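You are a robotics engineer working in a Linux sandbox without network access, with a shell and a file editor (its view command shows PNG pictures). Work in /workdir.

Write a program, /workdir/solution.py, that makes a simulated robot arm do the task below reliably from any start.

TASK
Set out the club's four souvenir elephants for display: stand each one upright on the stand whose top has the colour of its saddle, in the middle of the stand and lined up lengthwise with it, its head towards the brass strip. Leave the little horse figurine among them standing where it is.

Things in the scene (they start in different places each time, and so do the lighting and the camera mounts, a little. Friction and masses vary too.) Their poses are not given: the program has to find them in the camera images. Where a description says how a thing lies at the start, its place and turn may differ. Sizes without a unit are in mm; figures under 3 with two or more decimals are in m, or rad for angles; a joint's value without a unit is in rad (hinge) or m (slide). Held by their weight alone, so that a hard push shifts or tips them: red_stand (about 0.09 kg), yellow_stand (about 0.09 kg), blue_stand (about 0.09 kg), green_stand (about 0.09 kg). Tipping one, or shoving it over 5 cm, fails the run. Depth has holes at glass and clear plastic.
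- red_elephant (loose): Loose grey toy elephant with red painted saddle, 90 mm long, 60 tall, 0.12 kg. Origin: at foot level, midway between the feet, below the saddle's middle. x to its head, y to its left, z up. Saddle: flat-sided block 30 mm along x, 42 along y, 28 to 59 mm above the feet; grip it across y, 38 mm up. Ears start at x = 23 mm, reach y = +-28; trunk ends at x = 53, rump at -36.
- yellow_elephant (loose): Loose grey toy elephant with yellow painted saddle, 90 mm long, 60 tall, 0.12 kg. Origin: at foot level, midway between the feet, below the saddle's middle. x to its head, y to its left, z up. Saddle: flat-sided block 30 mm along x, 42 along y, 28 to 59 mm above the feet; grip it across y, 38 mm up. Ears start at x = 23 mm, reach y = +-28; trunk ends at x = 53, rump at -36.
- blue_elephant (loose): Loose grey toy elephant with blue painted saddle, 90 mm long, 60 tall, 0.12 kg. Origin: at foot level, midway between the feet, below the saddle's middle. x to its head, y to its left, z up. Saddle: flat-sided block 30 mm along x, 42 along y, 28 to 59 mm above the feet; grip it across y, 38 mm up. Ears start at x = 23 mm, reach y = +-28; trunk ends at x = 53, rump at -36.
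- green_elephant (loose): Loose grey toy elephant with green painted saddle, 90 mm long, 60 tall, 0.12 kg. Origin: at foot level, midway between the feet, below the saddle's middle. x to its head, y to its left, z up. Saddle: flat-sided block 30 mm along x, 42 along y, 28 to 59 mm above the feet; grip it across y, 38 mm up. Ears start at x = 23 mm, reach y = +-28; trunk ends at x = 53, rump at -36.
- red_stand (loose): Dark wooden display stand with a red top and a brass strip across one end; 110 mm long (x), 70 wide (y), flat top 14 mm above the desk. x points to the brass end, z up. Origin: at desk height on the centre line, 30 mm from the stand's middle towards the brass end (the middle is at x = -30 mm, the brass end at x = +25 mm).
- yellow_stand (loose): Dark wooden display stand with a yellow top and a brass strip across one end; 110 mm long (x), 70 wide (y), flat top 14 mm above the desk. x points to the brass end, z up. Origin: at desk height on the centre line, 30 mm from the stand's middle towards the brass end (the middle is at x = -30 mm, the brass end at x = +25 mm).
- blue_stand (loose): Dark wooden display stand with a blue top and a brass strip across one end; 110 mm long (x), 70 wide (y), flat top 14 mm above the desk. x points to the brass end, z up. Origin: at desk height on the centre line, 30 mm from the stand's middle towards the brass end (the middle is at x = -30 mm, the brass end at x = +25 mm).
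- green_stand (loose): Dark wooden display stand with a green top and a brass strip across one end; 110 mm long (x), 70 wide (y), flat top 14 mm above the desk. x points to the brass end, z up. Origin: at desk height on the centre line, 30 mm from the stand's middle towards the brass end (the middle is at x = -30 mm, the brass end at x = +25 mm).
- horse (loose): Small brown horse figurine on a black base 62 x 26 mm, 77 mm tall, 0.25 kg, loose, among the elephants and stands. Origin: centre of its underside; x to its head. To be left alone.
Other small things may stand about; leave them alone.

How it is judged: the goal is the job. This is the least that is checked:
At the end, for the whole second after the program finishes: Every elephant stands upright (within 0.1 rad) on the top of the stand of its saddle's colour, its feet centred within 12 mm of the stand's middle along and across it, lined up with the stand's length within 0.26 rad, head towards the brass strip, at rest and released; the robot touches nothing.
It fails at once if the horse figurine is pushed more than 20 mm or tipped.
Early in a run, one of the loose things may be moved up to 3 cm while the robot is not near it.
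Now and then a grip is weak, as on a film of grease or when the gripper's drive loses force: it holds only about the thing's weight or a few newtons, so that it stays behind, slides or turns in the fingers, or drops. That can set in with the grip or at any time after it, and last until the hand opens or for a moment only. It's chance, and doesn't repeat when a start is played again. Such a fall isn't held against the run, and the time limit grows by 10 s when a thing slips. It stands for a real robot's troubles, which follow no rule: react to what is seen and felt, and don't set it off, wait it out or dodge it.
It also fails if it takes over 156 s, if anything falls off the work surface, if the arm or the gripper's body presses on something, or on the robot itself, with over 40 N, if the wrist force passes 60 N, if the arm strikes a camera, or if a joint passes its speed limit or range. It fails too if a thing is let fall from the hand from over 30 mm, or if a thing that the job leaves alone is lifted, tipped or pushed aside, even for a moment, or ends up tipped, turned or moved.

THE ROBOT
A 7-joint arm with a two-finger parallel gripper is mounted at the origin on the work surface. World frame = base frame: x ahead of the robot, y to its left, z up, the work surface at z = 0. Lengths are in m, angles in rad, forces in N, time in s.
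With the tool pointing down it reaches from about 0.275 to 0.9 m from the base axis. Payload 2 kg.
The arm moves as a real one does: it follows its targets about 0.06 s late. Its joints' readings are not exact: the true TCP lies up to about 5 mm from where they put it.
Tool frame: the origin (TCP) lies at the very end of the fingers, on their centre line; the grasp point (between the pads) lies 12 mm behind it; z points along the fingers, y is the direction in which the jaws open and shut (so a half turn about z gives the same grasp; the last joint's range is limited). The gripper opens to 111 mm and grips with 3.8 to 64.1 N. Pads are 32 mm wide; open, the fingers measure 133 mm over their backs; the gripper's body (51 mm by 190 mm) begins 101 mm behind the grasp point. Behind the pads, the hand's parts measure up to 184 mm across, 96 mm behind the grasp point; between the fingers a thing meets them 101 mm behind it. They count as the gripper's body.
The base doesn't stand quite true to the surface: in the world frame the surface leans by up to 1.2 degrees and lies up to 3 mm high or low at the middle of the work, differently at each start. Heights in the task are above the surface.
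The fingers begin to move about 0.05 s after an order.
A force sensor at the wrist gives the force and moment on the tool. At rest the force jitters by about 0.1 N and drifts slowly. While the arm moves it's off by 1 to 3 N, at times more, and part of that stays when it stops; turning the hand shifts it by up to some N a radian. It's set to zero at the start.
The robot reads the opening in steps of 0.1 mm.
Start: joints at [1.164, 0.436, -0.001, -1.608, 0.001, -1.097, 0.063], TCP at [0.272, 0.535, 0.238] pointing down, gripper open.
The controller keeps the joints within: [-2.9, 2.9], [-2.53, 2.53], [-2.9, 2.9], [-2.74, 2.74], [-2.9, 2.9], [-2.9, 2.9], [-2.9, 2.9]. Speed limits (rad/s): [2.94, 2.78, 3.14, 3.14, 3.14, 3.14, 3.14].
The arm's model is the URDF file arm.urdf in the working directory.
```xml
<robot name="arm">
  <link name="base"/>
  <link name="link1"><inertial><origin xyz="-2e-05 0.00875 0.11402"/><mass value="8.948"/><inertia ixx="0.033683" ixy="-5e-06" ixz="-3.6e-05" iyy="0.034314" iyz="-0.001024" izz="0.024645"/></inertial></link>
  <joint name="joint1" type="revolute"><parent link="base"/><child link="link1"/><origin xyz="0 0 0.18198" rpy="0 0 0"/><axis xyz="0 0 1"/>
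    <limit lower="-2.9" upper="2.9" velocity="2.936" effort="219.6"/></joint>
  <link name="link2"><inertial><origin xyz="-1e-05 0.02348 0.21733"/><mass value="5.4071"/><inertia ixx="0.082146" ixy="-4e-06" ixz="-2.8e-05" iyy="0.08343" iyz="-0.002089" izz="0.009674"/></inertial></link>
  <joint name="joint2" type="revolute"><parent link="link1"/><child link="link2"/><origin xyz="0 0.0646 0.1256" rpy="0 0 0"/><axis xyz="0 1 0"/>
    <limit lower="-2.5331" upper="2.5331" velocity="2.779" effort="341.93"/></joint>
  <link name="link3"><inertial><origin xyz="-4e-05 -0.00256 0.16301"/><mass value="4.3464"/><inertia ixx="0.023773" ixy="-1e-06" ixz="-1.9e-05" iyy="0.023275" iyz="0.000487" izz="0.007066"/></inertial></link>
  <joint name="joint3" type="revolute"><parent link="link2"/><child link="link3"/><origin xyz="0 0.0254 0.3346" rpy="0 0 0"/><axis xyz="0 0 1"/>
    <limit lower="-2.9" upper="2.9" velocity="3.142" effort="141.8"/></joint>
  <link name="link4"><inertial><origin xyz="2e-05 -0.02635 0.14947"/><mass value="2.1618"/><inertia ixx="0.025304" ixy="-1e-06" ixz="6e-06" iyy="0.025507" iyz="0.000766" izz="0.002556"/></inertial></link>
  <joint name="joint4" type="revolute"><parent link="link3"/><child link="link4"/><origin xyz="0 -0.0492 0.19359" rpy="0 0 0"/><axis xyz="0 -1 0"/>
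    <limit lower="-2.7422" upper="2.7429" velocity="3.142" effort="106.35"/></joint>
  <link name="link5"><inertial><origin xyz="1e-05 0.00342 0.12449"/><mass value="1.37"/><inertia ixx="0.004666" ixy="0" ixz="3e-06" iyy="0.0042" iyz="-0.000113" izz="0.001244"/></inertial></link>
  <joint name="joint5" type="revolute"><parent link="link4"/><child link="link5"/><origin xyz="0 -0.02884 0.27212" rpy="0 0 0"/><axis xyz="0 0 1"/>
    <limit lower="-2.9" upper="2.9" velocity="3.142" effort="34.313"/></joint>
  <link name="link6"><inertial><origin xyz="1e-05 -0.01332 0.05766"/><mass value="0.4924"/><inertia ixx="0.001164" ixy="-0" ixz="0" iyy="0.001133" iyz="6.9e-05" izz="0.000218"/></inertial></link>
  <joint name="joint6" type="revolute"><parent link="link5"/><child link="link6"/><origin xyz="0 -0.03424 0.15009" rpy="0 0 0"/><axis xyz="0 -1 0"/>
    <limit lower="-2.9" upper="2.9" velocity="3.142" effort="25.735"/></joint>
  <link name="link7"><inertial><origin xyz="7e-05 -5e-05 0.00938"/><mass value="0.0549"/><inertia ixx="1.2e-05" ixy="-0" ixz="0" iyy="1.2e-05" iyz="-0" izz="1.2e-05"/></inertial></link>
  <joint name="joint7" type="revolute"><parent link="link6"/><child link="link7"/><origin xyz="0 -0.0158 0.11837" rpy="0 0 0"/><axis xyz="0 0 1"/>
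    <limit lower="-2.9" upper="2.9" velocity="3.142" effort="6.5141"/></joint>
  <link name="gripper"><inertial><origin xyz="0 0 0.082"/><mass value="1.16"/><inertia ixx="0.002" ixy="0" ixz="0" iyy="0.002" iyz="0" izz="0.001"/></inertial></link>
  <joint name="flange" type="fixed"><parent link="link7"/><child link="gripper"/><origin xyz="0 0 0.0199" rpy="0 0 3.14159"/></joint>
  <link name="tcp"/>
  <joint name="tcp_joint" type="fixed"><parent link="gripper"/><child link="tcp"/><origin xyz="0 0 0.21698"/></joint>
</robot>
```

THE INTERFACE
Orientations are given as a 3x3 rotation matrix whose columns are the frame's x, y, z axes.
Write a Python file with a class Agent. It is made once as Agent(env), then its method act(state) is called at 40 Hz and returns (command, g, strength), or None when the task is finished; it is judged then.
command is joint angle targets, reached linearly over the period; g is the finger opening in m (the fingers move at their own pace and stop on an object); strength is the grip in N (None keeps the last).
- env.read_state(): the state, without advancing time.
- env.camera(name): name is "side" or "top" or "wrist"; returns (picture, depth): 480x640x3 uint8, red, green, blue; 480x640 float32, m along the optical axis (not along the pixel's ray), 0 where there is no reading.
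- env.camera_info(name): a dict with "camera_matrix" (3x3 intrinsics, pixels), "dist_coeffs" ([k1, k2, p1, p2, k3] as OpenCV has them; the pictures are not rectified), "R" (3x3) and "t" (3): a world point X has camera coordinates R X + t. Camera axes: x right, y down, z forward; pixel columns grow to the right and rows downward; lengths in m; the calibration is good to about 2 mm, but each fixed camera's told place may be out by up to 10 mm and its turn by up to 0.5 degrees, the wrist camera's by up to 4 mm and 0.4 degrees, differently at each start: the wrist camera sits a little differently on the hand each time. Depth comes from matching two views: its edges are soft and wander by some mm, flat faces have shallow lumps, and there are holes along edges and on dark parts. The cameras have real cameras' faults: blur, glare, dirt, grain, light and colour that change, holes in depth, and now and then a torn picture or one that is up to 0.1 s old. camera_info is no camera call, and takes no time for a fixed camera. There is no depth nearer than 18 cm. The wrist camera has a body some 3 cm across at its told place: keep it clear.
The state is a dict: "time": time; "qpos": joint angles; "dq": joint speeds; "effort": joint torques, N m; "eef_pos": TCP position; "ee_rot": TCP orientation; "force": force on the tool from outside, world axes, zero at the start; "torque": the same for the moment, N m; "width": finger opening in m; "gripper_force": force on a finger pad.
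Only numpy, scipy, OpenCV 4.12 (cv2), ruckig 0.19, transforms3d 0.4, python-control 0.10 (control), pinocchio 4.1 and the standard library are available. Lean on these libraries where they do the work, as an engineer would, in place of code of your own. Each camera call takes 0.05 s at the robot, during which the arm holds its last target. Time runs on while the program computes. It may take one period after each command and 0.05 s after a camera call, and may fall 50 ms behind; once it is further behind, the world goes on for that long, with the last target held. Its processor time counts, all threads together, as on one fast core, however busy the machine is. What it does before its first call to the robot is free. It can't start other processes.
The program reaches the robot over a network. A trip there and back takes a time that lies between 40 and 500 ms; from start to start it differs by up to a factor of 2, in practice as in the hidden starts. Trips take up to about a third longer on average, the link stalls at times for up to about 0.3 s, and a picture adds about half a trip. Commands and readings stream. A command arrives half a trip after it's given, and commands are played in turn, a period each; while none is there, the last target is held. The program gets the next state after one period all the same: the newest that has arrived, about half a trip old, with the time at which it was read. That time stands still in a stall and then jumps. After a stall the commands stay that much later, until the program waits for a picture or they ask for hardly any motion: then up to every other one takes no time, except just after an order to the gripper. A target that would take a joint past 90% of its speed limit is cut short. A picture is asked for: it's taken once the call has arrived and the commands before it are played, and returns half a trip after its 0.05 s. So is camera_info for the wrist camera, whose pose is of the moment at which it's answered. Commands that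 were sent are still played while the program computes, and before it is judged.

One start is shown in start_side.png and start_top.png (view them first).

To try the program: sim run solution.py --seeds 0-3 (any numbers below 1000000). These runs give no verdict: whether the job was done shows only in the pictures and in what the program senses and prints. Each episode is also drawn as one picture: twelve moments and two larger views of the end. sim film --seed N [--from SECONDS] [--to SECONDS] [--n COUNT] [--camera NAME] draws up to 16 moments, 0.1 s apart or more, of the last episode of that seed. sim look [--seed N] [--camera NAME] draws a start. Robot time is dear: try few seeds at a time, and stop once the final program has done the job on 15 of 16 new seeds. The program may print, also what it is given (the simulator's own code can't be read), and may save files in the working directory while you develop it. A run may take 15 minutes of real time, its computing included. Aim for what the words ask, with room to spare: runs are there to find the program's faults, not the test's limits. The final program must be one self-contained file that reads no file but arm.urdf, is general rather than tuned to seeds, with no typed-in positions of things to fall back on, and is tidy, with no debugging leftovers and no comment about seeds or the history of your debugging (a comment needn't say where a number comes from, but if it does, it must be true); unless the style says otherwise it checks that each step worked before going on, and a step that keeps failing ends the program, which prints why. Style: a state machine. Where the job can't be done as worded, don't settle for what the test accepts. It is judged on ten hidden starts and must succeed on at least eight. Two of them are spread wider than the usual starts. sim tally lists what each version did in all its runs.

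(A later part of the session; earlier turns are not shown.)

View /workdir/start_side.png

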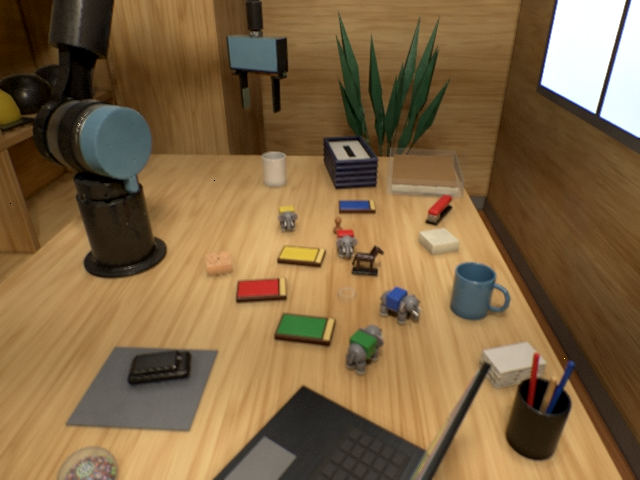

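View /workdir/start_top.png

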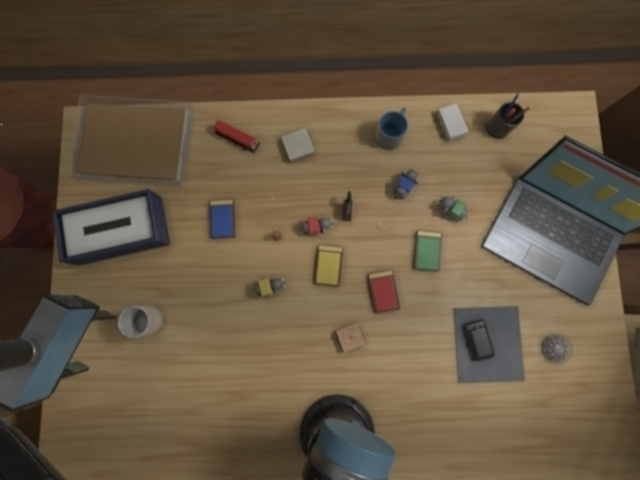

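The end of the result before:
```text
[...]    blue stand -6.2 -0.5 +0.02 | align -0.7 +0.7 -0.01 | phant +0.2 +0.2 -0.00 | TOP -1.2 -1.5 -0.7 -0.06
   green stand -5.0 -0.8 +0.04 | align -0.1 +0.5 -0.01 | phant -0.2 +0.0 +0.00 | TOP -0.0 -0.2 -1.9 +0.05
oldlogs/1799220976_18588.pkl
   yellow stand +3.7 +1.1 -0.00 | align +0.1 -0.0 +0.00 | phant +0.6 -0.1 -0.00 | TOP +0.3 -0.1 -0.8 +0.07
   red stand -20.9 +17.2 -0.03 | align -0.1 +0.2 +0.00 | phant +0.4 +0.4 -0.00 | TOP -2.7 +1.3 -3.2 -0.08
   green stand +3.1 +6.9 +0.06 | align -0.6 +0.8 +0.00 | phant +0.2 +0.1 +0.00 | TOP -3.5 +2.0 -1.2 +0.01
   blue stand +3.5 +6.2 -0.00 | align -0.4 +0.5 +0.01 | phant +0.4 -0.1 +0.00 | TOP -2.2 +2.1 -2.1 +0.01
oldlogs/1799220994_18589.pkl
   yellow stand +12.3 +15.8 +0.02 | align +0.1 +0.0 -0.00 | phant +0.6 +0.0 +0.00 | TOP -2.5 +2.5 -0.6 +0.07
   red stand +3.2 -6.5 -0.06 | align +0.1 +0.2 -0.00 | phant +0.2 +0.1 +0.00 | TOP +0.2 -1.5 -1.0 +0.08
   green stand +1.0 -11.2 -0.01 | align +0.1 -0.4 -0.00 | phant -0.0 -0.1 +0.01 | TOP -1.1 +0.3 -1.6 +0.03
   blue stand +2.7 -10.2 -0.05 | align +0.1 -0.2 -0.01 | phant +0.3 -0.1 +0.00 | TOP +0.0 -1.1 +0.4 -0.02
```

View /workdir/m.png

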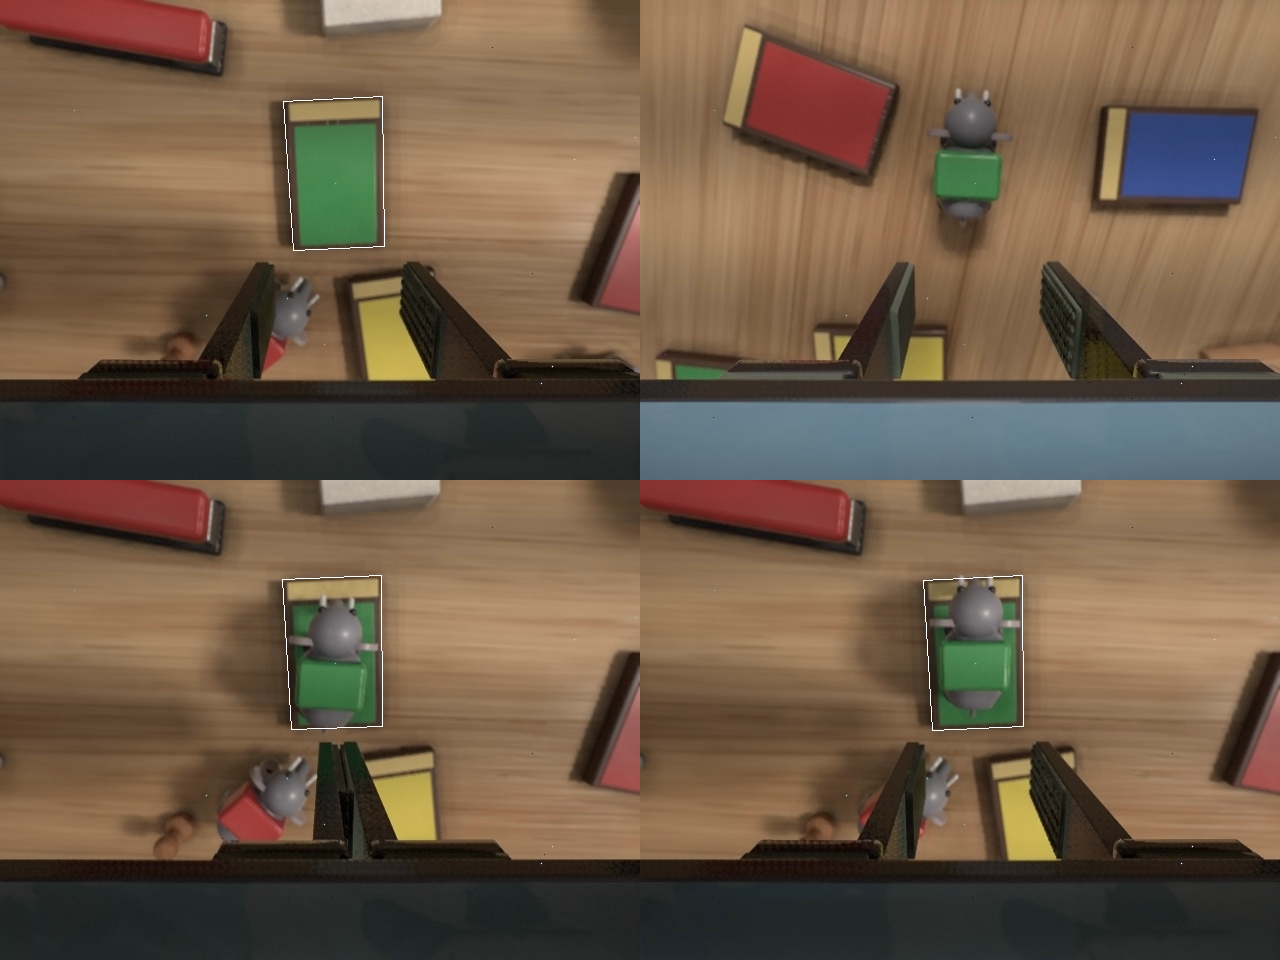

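```bash
cd /workdir && md5sum solution.py && sim run solution.py --seeds 100-103 2>&1 | tee f1.txt
cat > ends.py <<'E'
import sys,re,cv2,numpy as np
fs=re.findall(r'picture: (\S+)',open(sys.argv[1]).read())
ims=[]
for f in fs:
    im=cv2.imread(f)[675:,600:];im=cv2.resize(im[90:330,110:490],None,fx=2.4,fy=2.4,interpolation=cv2.INTER_CUBIC)
    cv2.putText(im,f.split('_')[-1][:-4],(10,35),0,1.1,(255,255,255),2);ims.append(im)
while len(ims)%2: ims.append(ims[0]*0)
cv2.imwrite('m.png',np.vstack([np.hstack(ims[i:i+2]) for i in range(0,len(ims),2)]))
E
python ends.py f1.txt
```

View /workdir/m.png

```text
0a1a3e27dfe5d78d3fda26640a516470  solution.py
seed 100: ran (91.87 s, 1.49 s of it while the program computed)
  peaks (forces smoothed over 0.04 s; joint_speed as a share of its limit): {'wrist_N': 20.07, 'joint_speed': 0.51}
  printed:
      24.7 s  yellow elephant placed: -0.1 mm along, -0.9 mm across, turned -0.01 rad
      46.4 s  red elephant placed: +0.5 mm along, -0.8 mm across, turned -0.00 rad
      67.7 s  blue elephant placed: -0.2 mm along, -0.6 mm across, turned +0.02 rad
      87.7 s  green elephant placed: +0.8 mm along, +1.0 mm across, turned -0.03 rad
      90.4 s  all four elephants stand on their stands
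seed 101: ran (93.77 s, 1.53 s of it while the program computed)
  peaks (forces smoothed over 0.04 s; joint_speed as a share of its limit): {'wrist_N': 19.34, 'joint_speed': 0.52}
  printed:
      23.7 s  green elephant placed: +0.1 mm along, -0.5 mm across, turned +0.01 rad
      45.1 s  blue elephant placed: +0.1 mm along, -0.0 mm across, turned -0.00 rad
      64.7 s  red elephant placed: +0.3 mm along, +0.2 mm across, turned +0.02 rad
      89.8 s  yellow elephant placed: +0.1 mm along, +0.7 mm across, turned +0.01 rad
      92.3 s  all four elephants stand on their stands
seed 102: ran (99.45 s, 1.63 s of it while the program computed)
  peaks (forces smoothed over 0.04 s; joint_speed as a share of its limit): {'wrist_N': 17.58, 'joint_speed': 0.43}
  printed:
      24.6 s  blue elephant placed: -0.9 mm along, -0.5 mm across, turned +0.01 rad
      46.5 s  green elephant placed: +0.6 mm along, +0.1 mm across, turned -0.00 rad
      67.5 s  yellow elephant placed: +0.3 mm along, -0.3 mm across, turned +0.01 rad
      93.5 s  red elephant placed: +0.2 mm along, -0.9 mm across, turned +0.01 rad
      97.9 s  all four elephants stand on their stands
seed 103: ran (88.44 s, 1.28 s of it while the program computed)
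  peaks (forces smoothed over 0.04 s; joint_speed as a share of its limit): {'wrist_N': 17.55, 'joint_speed': 0.52}
  printed:
      15.8 s  green stand has moved
      23.2 s  green elephant placed: +0.2 mm along, +1.1 mm across, turned -0.01 rad
      44.6 s  yellow elephant placed: +0.2 mm along, -0.4 mm across, turned -0.01 rad
      62.7 s  blue elephant placed: -0.7 mm along, -0.5 mm across, turned -0.01 rad
      83.4 s  red elephant placed: -0.5 mm along, -0.2 mm across, turned -0.02 rad
      87.0 s  all four elephants stand on their stands
seed 100 drawn, picture: /workdir/pics/film_25_100.png
seed 101 drawn, picture: /workdir/pics/film_25_101.png
seed 102 drawn, picture: /workdir/pics/film_25_102.png
seed 103 drawn, picture: /workdir/pics/film_25_103.png
4 run
```

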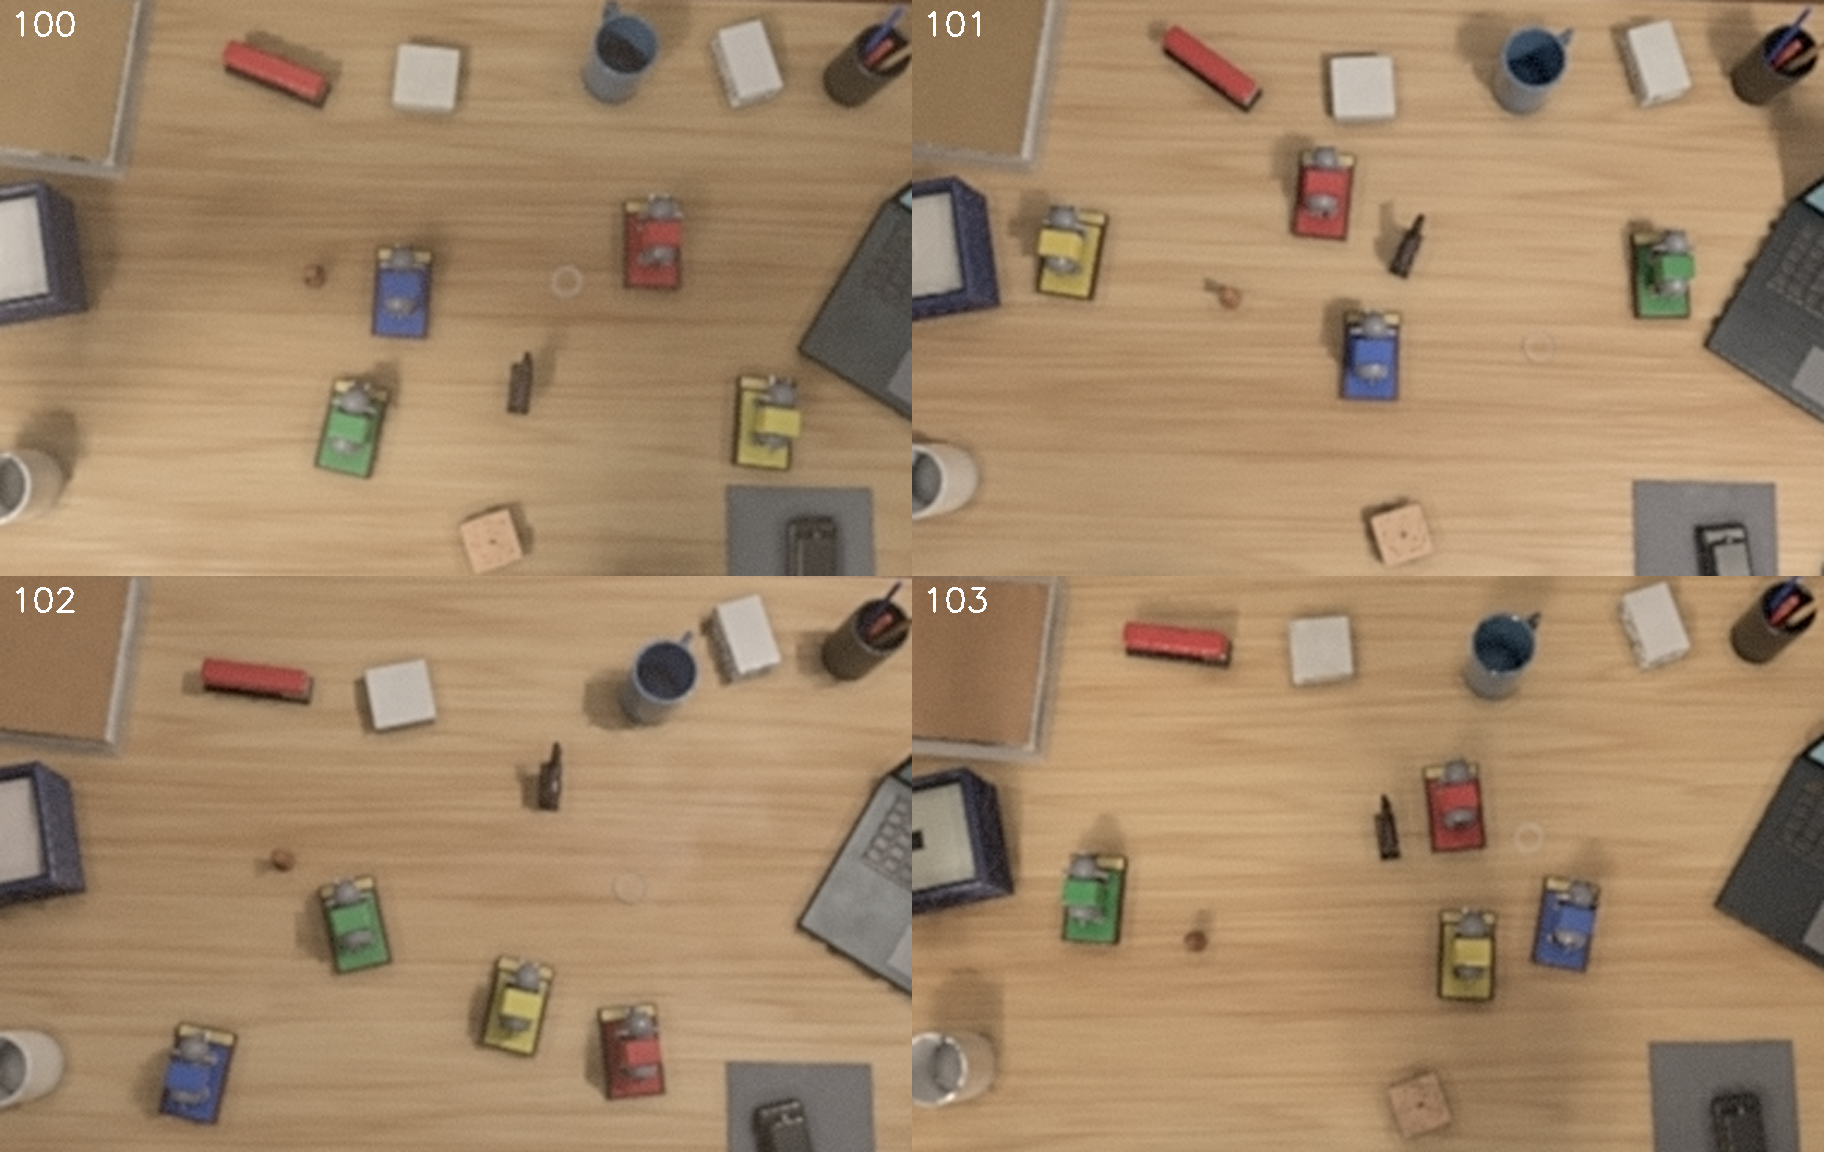

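```bash
cd /workdir && sim run solution.py --seeds 104-107 2>&1 | tee f2.txt; python ends.py f2.txt
```

View /workdir/m.png

```text
seed 104: ran (84.63 s, 1.37 s of it while the program computed)
  peaks (forces smoothed over 0.04 s; joint_speed as a share of its limit): {'wrist_N': 16.74, 'joint_speed': 0.34}
  printed:
      20.3 s  green elephant placed: +0.0 mm along, -0.2 mm across, turned +0.01 rad
      39.5 s  yellow elephant placed: +0.1 mm along, -0.3 mm across, turned -0.01 rad
      60.4 s  blue elephant placed: -0.4 mm along, -0.5 mm across, turned +0.01 rad
      79.0 s  red elephant placed: +0.1 mm along, -0.9 mm across, turned +0.03 rad
      83.3 s  all four elephants stand on their stands
seed 105: ran (96.05 s, 1.38 s of it while the program computed)
  peaks (forces smoothed over 0.04 s; joint_speed as a share of its limit): {'wrist_N': 18.69, 'joint_speed': 0.53}
  printed:
      21.2 s  red elephant placed: -0.1 mm along, +0.4 mm across, turned +0.01 rad
      41.9 s  blue elephant placed: +0.3 mm along, -0.1 mm across, turned +0.01 rad
      65.5 s  green elephant placed: +0.4 mm along, -1.0 mm across, turned +0.02 rad
      90.4 s  yellow elephant placed: +0.2 mm along, +0.2 mm across, turned -0.00 rad
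      94.6 s  all four elephants stand on their stands
seed 106: ran (98.18 s, 1.56 s of it while the program computed)
  peaks (forces smoothed over 0.04 s; joint_speed as a share of its limit): {'wrist_N': 16.43, 'joint_speed': 0.52}
  printed:
      25.7 s  yellow elephant placed: +0.7 mm along, -0.3 mm across, turned +0.02 rad
      45.9 s  green elephant placed: +0.9 mm along, -0.5 mm across, turned +0.00 rad
      66.6 s  blue elephant placed: -0.2 mm along, -0.5 mm across, turned +0.00 rad
      91.6 s  red elephant placed: +0.3 mm along, -1.0 mm across, turned +0.00 rad
      96.6 s  all four elephants stand on their stands
seed 107: ran (90.58 s, 1.47 s of it while the program computed)
  peaks (forces smoothed over 0.04 s; joint_speed as a share of its limit): {'wrist_N': 17.95, 'joint_speed': 0.52}
  printed:
      13.5 s  red stand has moved
      21.0 s  red elephant placed: -0.0 mm along, +0.2 mm across, turned +0.01 rad
      42.9 s  green elephant placed: +0.2 mm along, +0.8 mm across, turned +0.00 rad
      62.0 s  yellow elephant placed: +0.6 mm along, +0.5 mm across, turned +0.01 rad
      84.7 s  blue elephant placed: +0.6 mm along, -0.2 mm across, turned +0.00 rad
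      89.1 s  all four elephants stand on their stands
seed 104 drawn, picture: /workdir/pics/film_29_104.png
seed 105 drawn, picture: /workdir/pics/film_29_105.png
seed 106 drawn, picture: /workdir/pics/film_29_106.png
seed 107 drawn, picture: /workdir/pics/film_29_107.png
4 run
```

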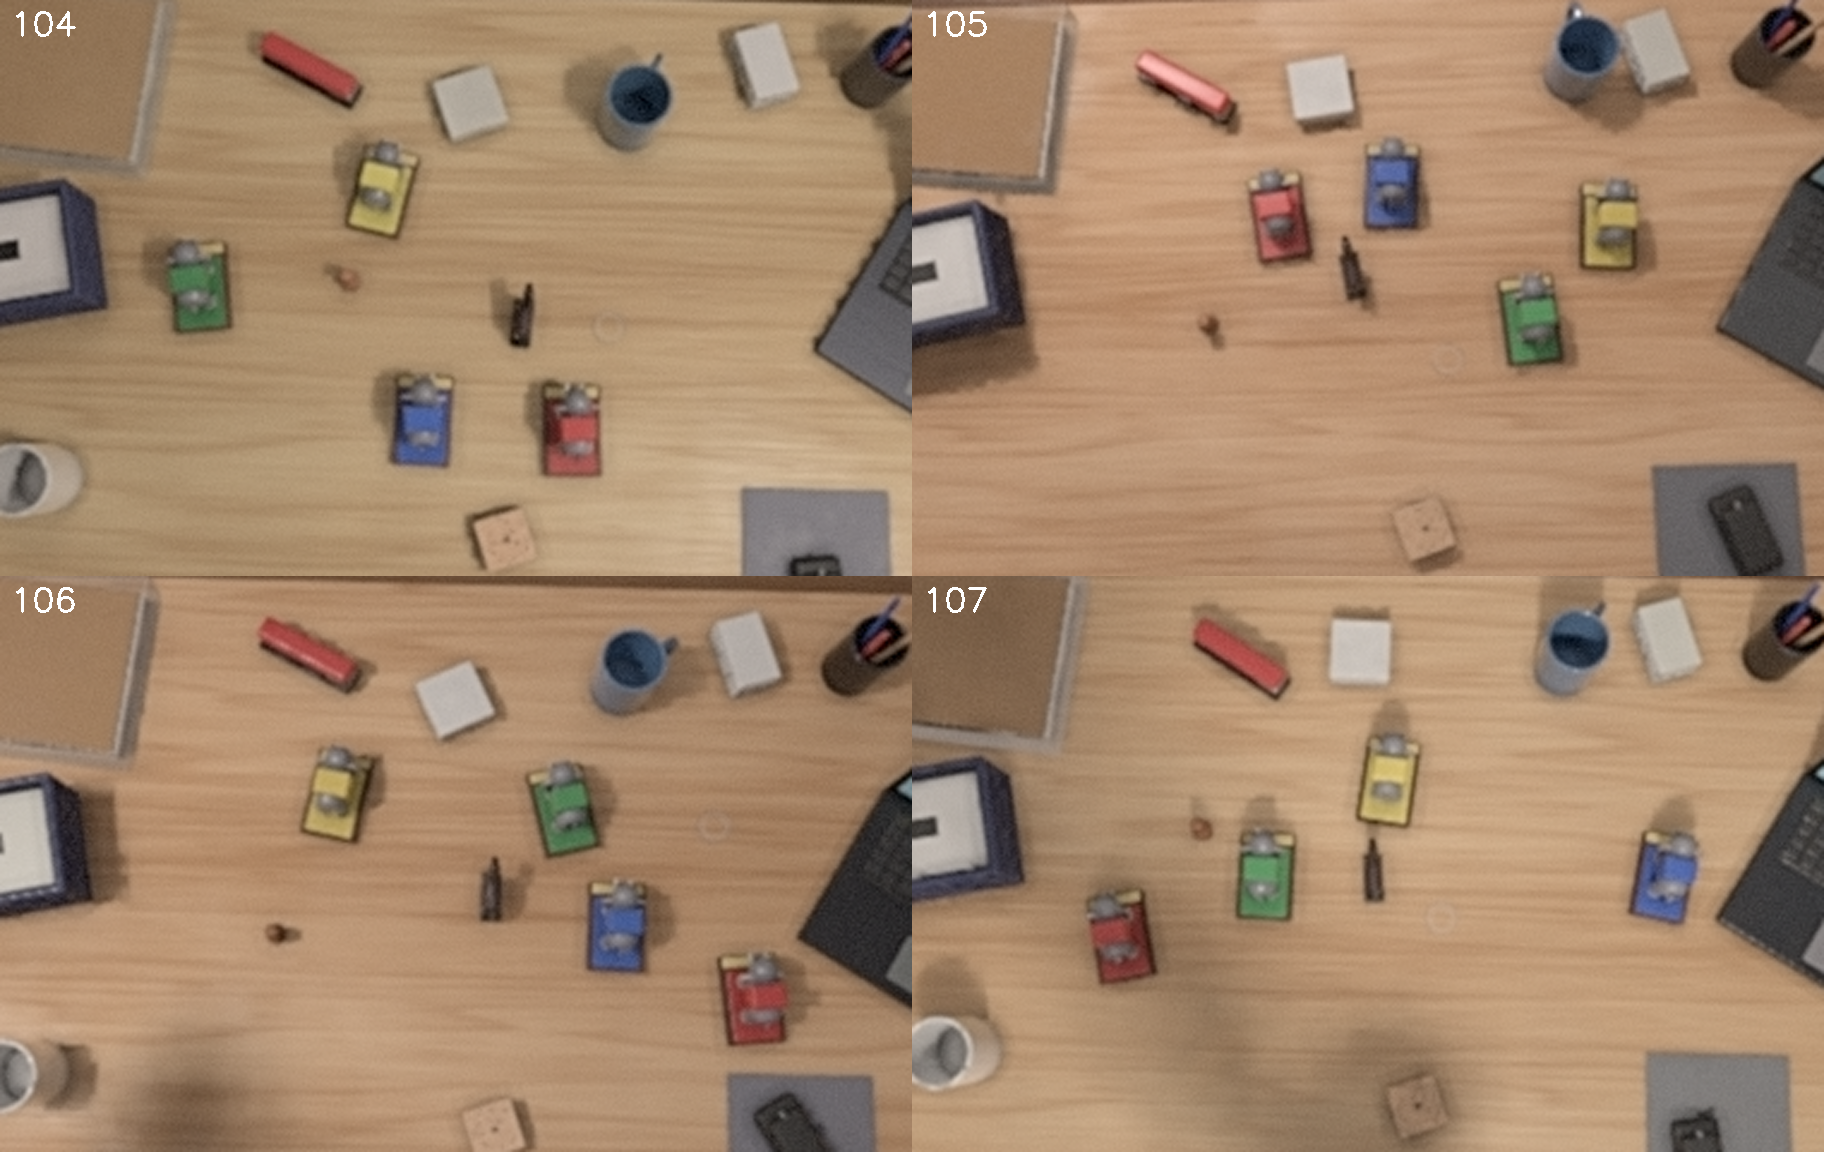

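```bash
cd /workdir && sim run solution.py --seeds 108-111 2>&1 | tee f3.txt; python ends.py f3.txt
```

View /workdir/m.png

```text
seed 108: ran (93.04 s, 1.65 s of it while the program computed)
  peaks (forces smoothed over 0.04 s; joint_speed as a share of its limit): {'wrist_N': 18.8, 'joint_speed': 0.53}
  printed:
      26.1 s  yellow elephant placed: +0.3 mm along, -1.1 mm across, turned -0.00 rad
      47.3 s  red elephant placed: +0.0 mm along, -1.0 mm across, turned +0.02 rad
      67.0 s  green elephant placed: -0.0 mm along, -0.9 mm across, turned +0.01 rad
      88.2 s  blue elephant placed: +0.0 mm along, +0.1 mm across, turned -0.00 rad
      91.5 s  all four elephants stand on their stands
seed 109: ran (93.61 s, 1.58 s of it while the program computed)
  peaks (forces smoothed over 0.04 s; joint_speed as a share of its limit): {'wrist_N': 20.06, 'joint_speed': 0.47}
  printed:
      21.5 s  yellow elephant placed: +0.5 mm along, -0.2 mm across, turned -0.02 rad
      41.0 s  green elephant placed: +0.5 mm along, -0.2 mm across, turned -0.01 rad
      62.1 s  blue elephant placed: +1.1 mm along, -1.2 mm across, turned +0.02 rad
      87.4 s  red elephant placed: -0.2 mm along, -0.9 mm across, turned -0.01 rad
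      92.0 s  all four elephants stand on their stands
seed 110: ran (87.73 s, 1.37 s of it while the program computed)
  peaks (forces smoothed over 0.04 s; joint_speed as a share of its limit): {'wrist_N': 17.85, 'joint_speed': 0.53}
  printed:
      22.9 s  yellow elephant placed: +0.5 mm along, +0.3 mm across, turned +0.00 rad
      44.0 s  green elephant placed: -0.1 mm along, +0.4 mm across, turned -0.01 rad
      64.3 s  red elephant placed: +0.9 mm along, +0.3 mm across, turned -0.01 rad
      83.5 s  blue elephant placed: +0.1 mm along, -0.1 mm across, turned +0.01 rad
      86.2 s  all four elephants stand on their stands
seed 111: ran (94.95 s, 1.58 s of it while the program computed)
  peaks (forces smoothed over 0.04 s; joint_speed as a share of its limit): {'wrist_N': 16.69, 'joint_speed': 0.52}
  printed:
      21.4 s  green elephant placed: +0.2 mm along, +0.3 mm across, turned -0.01 rad
      47.2 s  yellow elephant placed: +0.1 mm along, +0.4 mm across, turned -0.00 rad
      69.6 s  blue elephant placed: +0.4 mm along, -0.0 mm across, turned -0.01 rad
      89.3 s  red elephant placed: +0.5 mm along, -0.9 mm across, turned +0.01 rad
      93.4 s  all four elephants stand on their stands
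seed 108 drawn, picture: /workdir/pics/film_33_108.png
seed 109 drawn, picture: /workdir/pics/film_33_109.png
seed 110 drawn, picture: /workdir/pics/film_33_110.png
seed 111 drawn, picture: /workdir/pics/film_33_111.png
4 run
```

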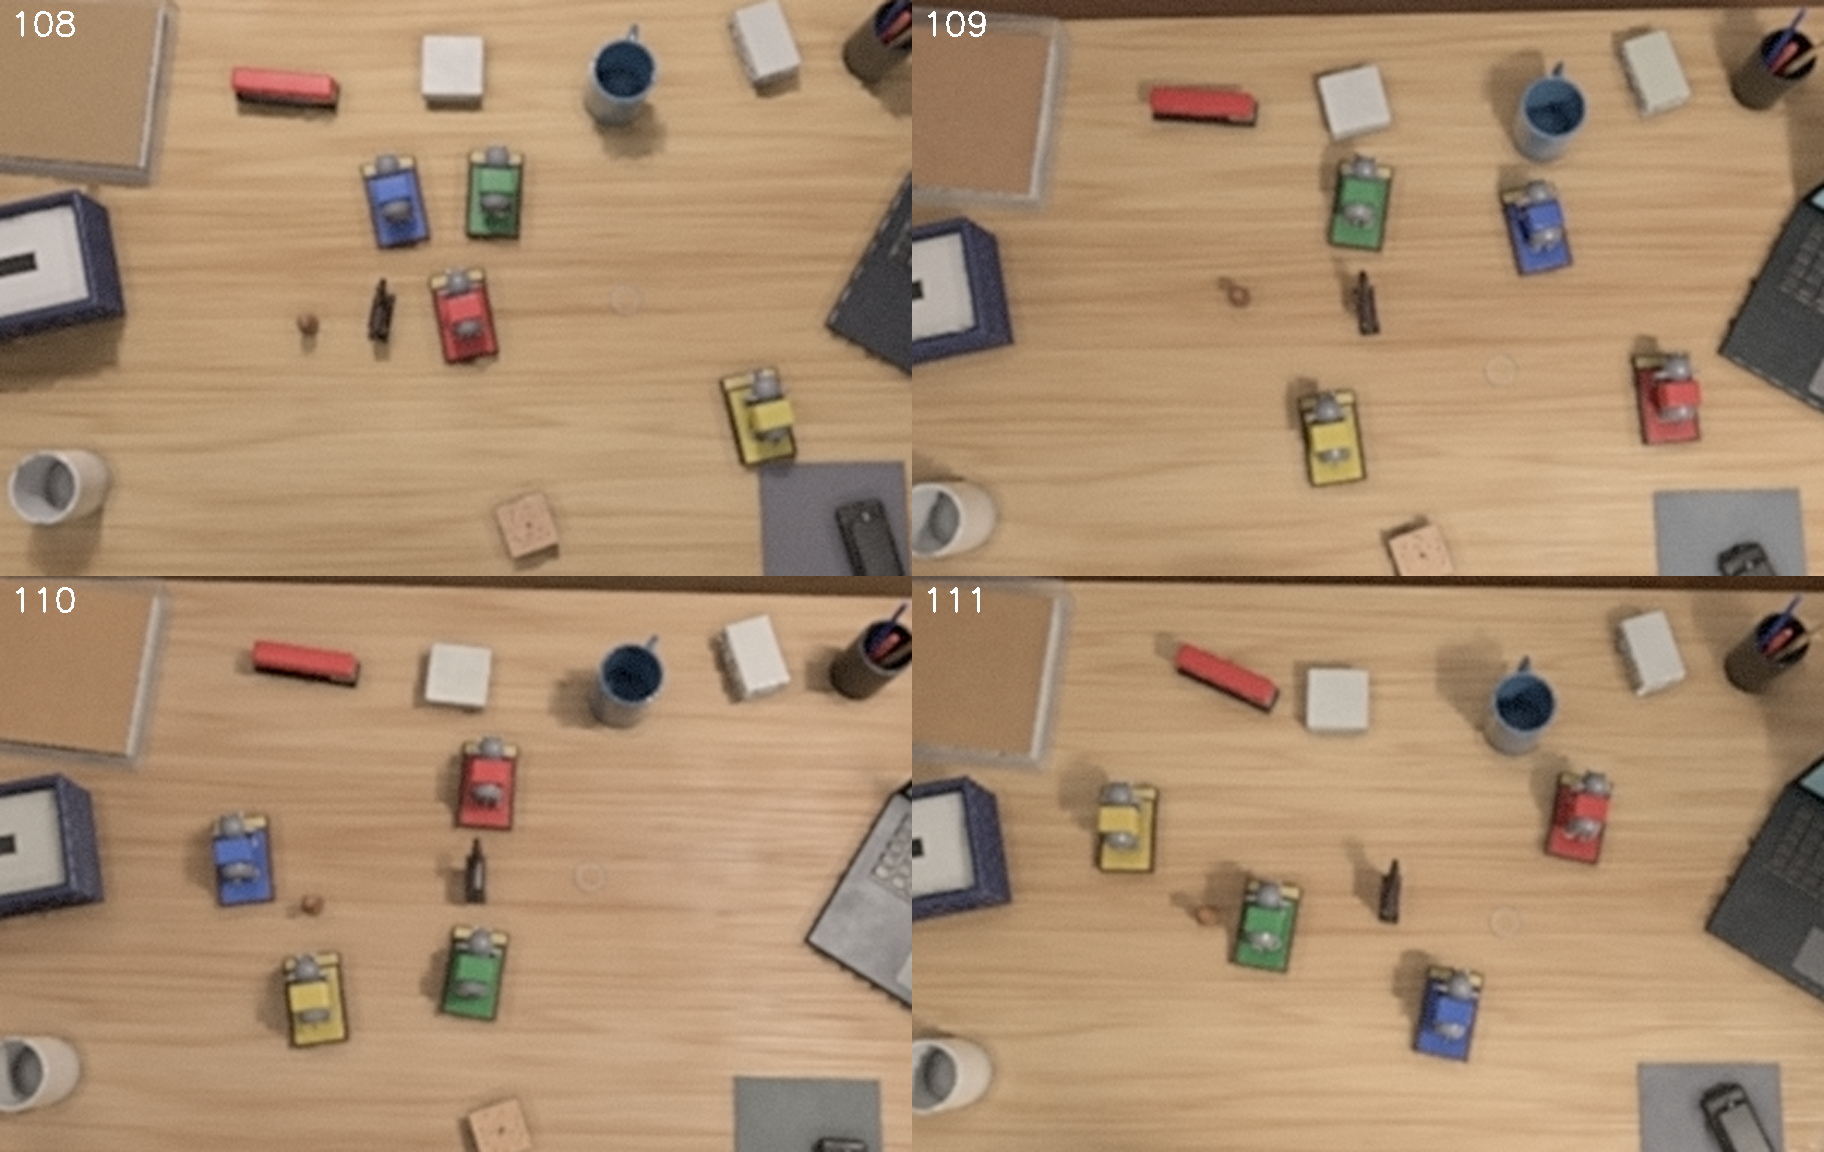

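```bash
cd /workdir && sim run solution.py --seeds 112-115 2>&1 | tee f4.txt; python ends.py f4.txt; sim tally; md5sum solution.py
```

View /workdir/m.png

```text
seed 112: ran (102.35 s, 1.59 s of it while the program computed)
  peaks (forces smoothed over 0.04 s; joint_speed as a share of its limit): {'wrist_N': 18.43, 'joint_speed': 0.49}
  printed:
      10.0 s  green: poor grip (42 mm, 5 N)
      28.5 s  green elephant placed: +0.3 mm along, +0.6 mm across, turned +0.00 rad
      51.1 s  blue elephant placed: +0.2 mm along, +0.0 mm across, turned +0.01 rad
      75.6 s  yellow elephant placed: +0.4 mm along, -0.6 mm across, turned +0.01 rad
      97.2 s  red elephant placed: +0.6 mm along, +0.5 mm across, turned -0.01 rad
     100.8 s  all four elephants stand on their stands
seed 113: ran (91.7 s, 1.34 s of it while the program computed)
  peaks (forces smoothed over 0.04 s; joint_speed as a share of its limit): {'wrist_N': 18.93, 'joint_speed': 0.4}
  printed:
      21.5 s  green elephant placed: +0.4 mm along, -0.9 mm across, turned +0.00 rad
      41.8 s  yellow elephant placed: +0.3 mm along, -0.5 mm across, turned +0.00 rad
      64.0 s  red elephant placed: +0.3 mm along, -0.2 mm across, turned +0.00 rad
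      85.5 s  blue elephant placed: +0.1 mm along, -2.0 mm across, turned +0.02 rad
      90.1 s  all four elephants stand on their stands
seed 114: ran (99.45 s, 1.73 s of it while the program computed)
  peaks (forces smoothed over 0.04 s; joint_speed as a share of its limit): {'wrist_N': 18.66, 'joint_speed': 0.49}
  printed:
      23.7 s  blue elephant placed: +0.2 mm along, -0.4 mm across, turned +0.01 rad
      45.5 s  red elephant placed: +0.8 mm along, -0.3 mm across, turned +0.01 rad
      70.3 s  green elephant placed: +0.8 mm along, -0.7 mm across, turned +0.02 rad
      93.7 s  yellow elephant placed: +1.6 mm along, -0.3 mm across, turned +0.00 rad
      97.8 s  all four elephants stand on their stands
seed 115: ran (91.27 s, 1.58 s of it while the program computed)
  peaks (forces smoothed over 0.04 s; joint_speed as a share of its limit): {'wrist_N': 19.41, 'joint_speed': 0.43}
  printed:
      25.4 s  red elephant placed: -0.1 mm along, +0.3 mm across, turned +0.00 rad
      44.5 s  green elephant placed: +0.0 mm along, +0.4 mm across, turned -0.00 rad
      65.4 s  blue elephant placed: -0.3 mm along, -0.8 mm across, turned +0.01 rad
      85.4 s  yellow elephant placed: +0.3 mm along, -0.8 mm across, turned +0.00 rad
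      89.8 s  all four elephants stand on their stands
seed 112 drawn, picture: /workdir/pics/film_37_112.png
seed 113 drawn, picture: /workdir/pics/film_37_113.png
seed 114 drawn, picture: /workdir/pics/film_37_114.png
seed 115 drawn, picture: /workdir/pics/film_37_115.png
4 run
version 1, probe.py: 2 runs, on seeds 1-2; peak wrist force 6 N, highest fall 0 mm, largest shift of a thing to be left alone 0 mm
version 2, probe2.py: 1 runs, on seeds 1; peak wrist force 46 N, highest fall 2 mm, largest shift of a thing to be left alone 0 mm
version 3, dev.py: 2 runs, on seeds 1-2; peak wrist force 18 N, highest fall 0 mm, largest shift of a thing to be left alone 0 mm
version 4, dev.py: 2 runs, on seeds 4-5; peak wrist force 18 N, highest fall 3 mm, largest shift of a thing to be left alone 0 mm
version 5, dev.py: 3 runs, on seeds 6-8; peak wrist force 19 N, highest fall 34 mm, largest shift of a thing to be left alone 0 mm
version 6, dev.py: 2 runs, on seeds 9-10; peak wrist force 20 N, highest fall 0 mm, largest shift of a thing to be left alone 0 mm
version 7, dev.py: 1 runs, on seeds 9; peak wrist force 21 N, highest fall 1 mm, largest shift of a thing to be left alone 0 mm
version 8, dev2.py: 3 runs, on seeds 11-13; peak wrist force 20 N, highest fall 45 mm, largest shift of a thing to be left alone 0 mm
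version 9, dev.py: 3 runs, on seeds 506,511,523; peak wrist force 18 N, highest fall 0 mm, largest shift of a thing to be left alone 0 mm
version 10, dev2.py: 2 runs, on seeds 12,14; peak wrist force 19 N, highest fall 24 mm, largest shift of a thing to be left alone 0 mm
version 11, solution.py as it stands: 16 runs, on seeds 100-115; peak wrist force 20 N, highest fall 0 mm, largest shift of a thing to be left alone 0 mm
0a1a3e27dfe5d78d3fda26640a516470  solution.py
```

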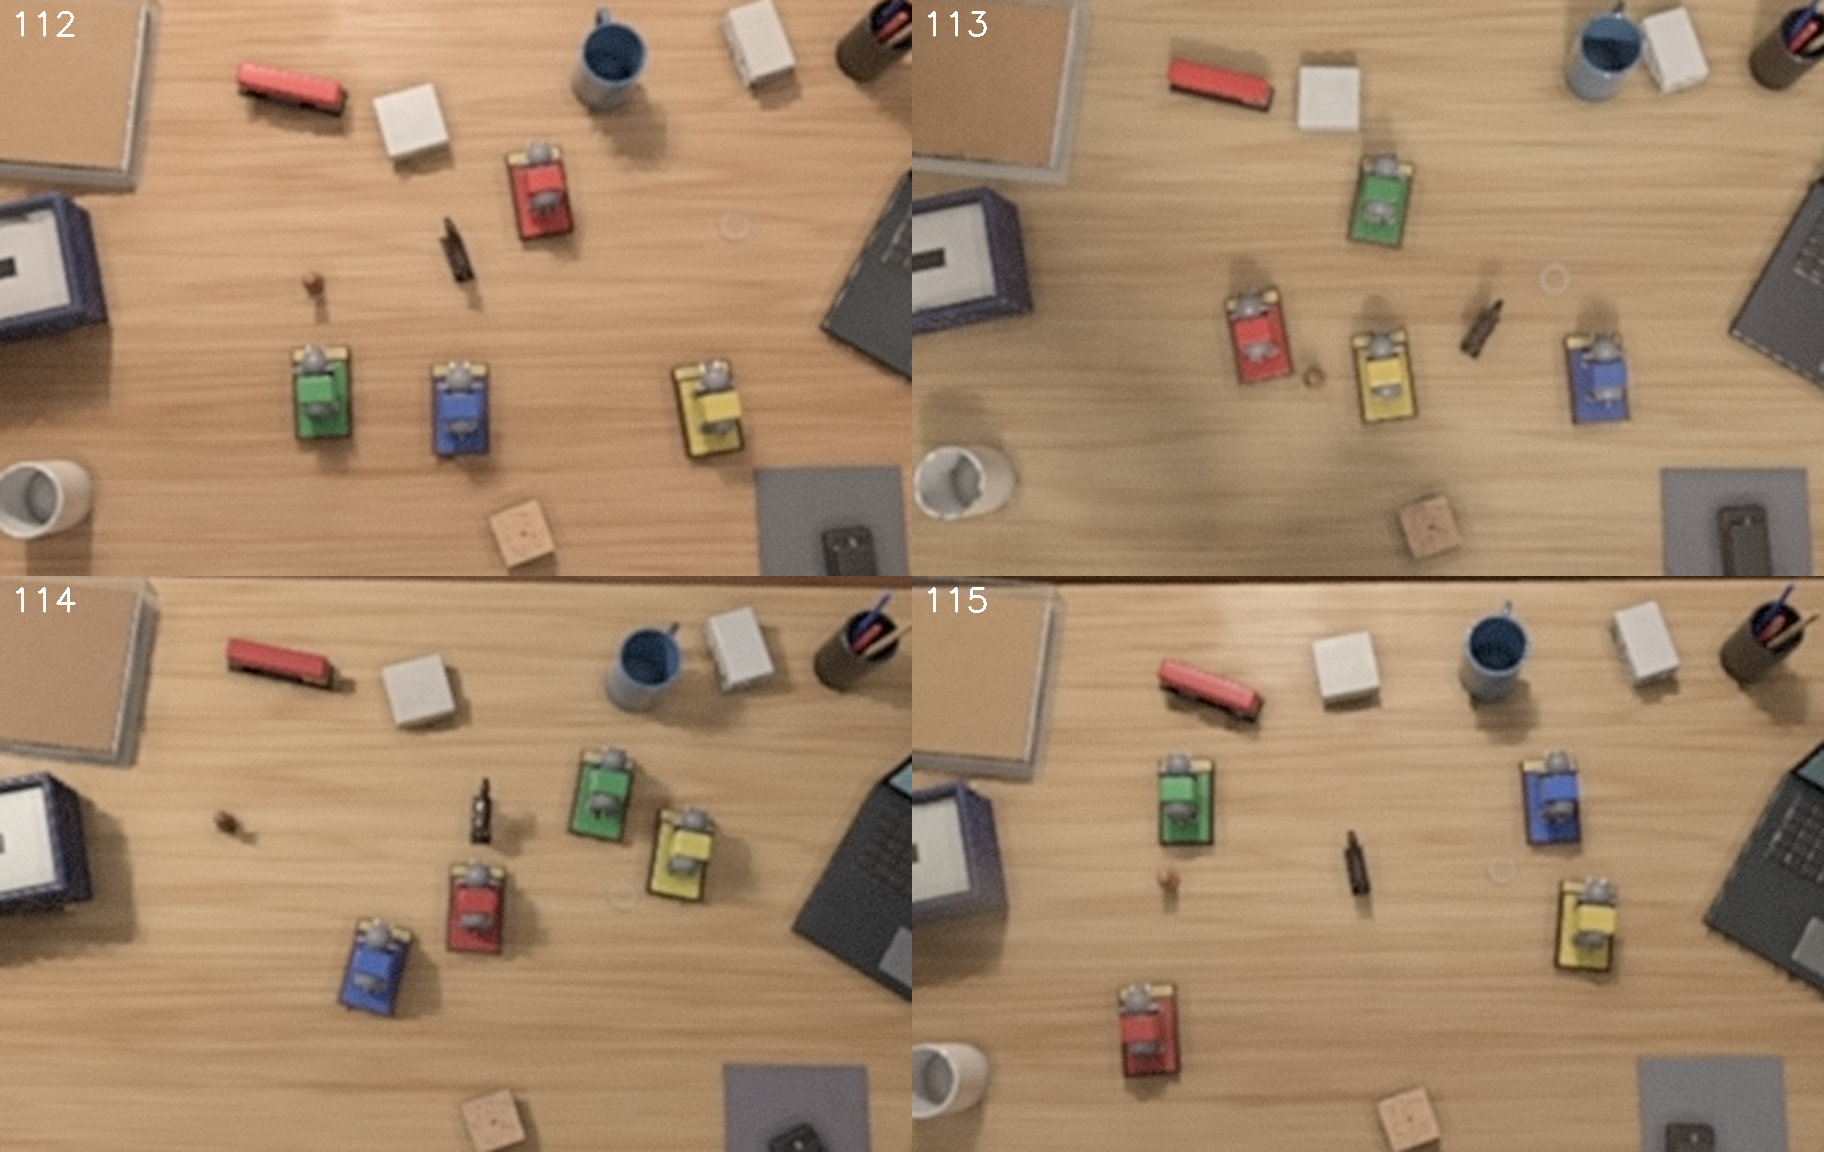

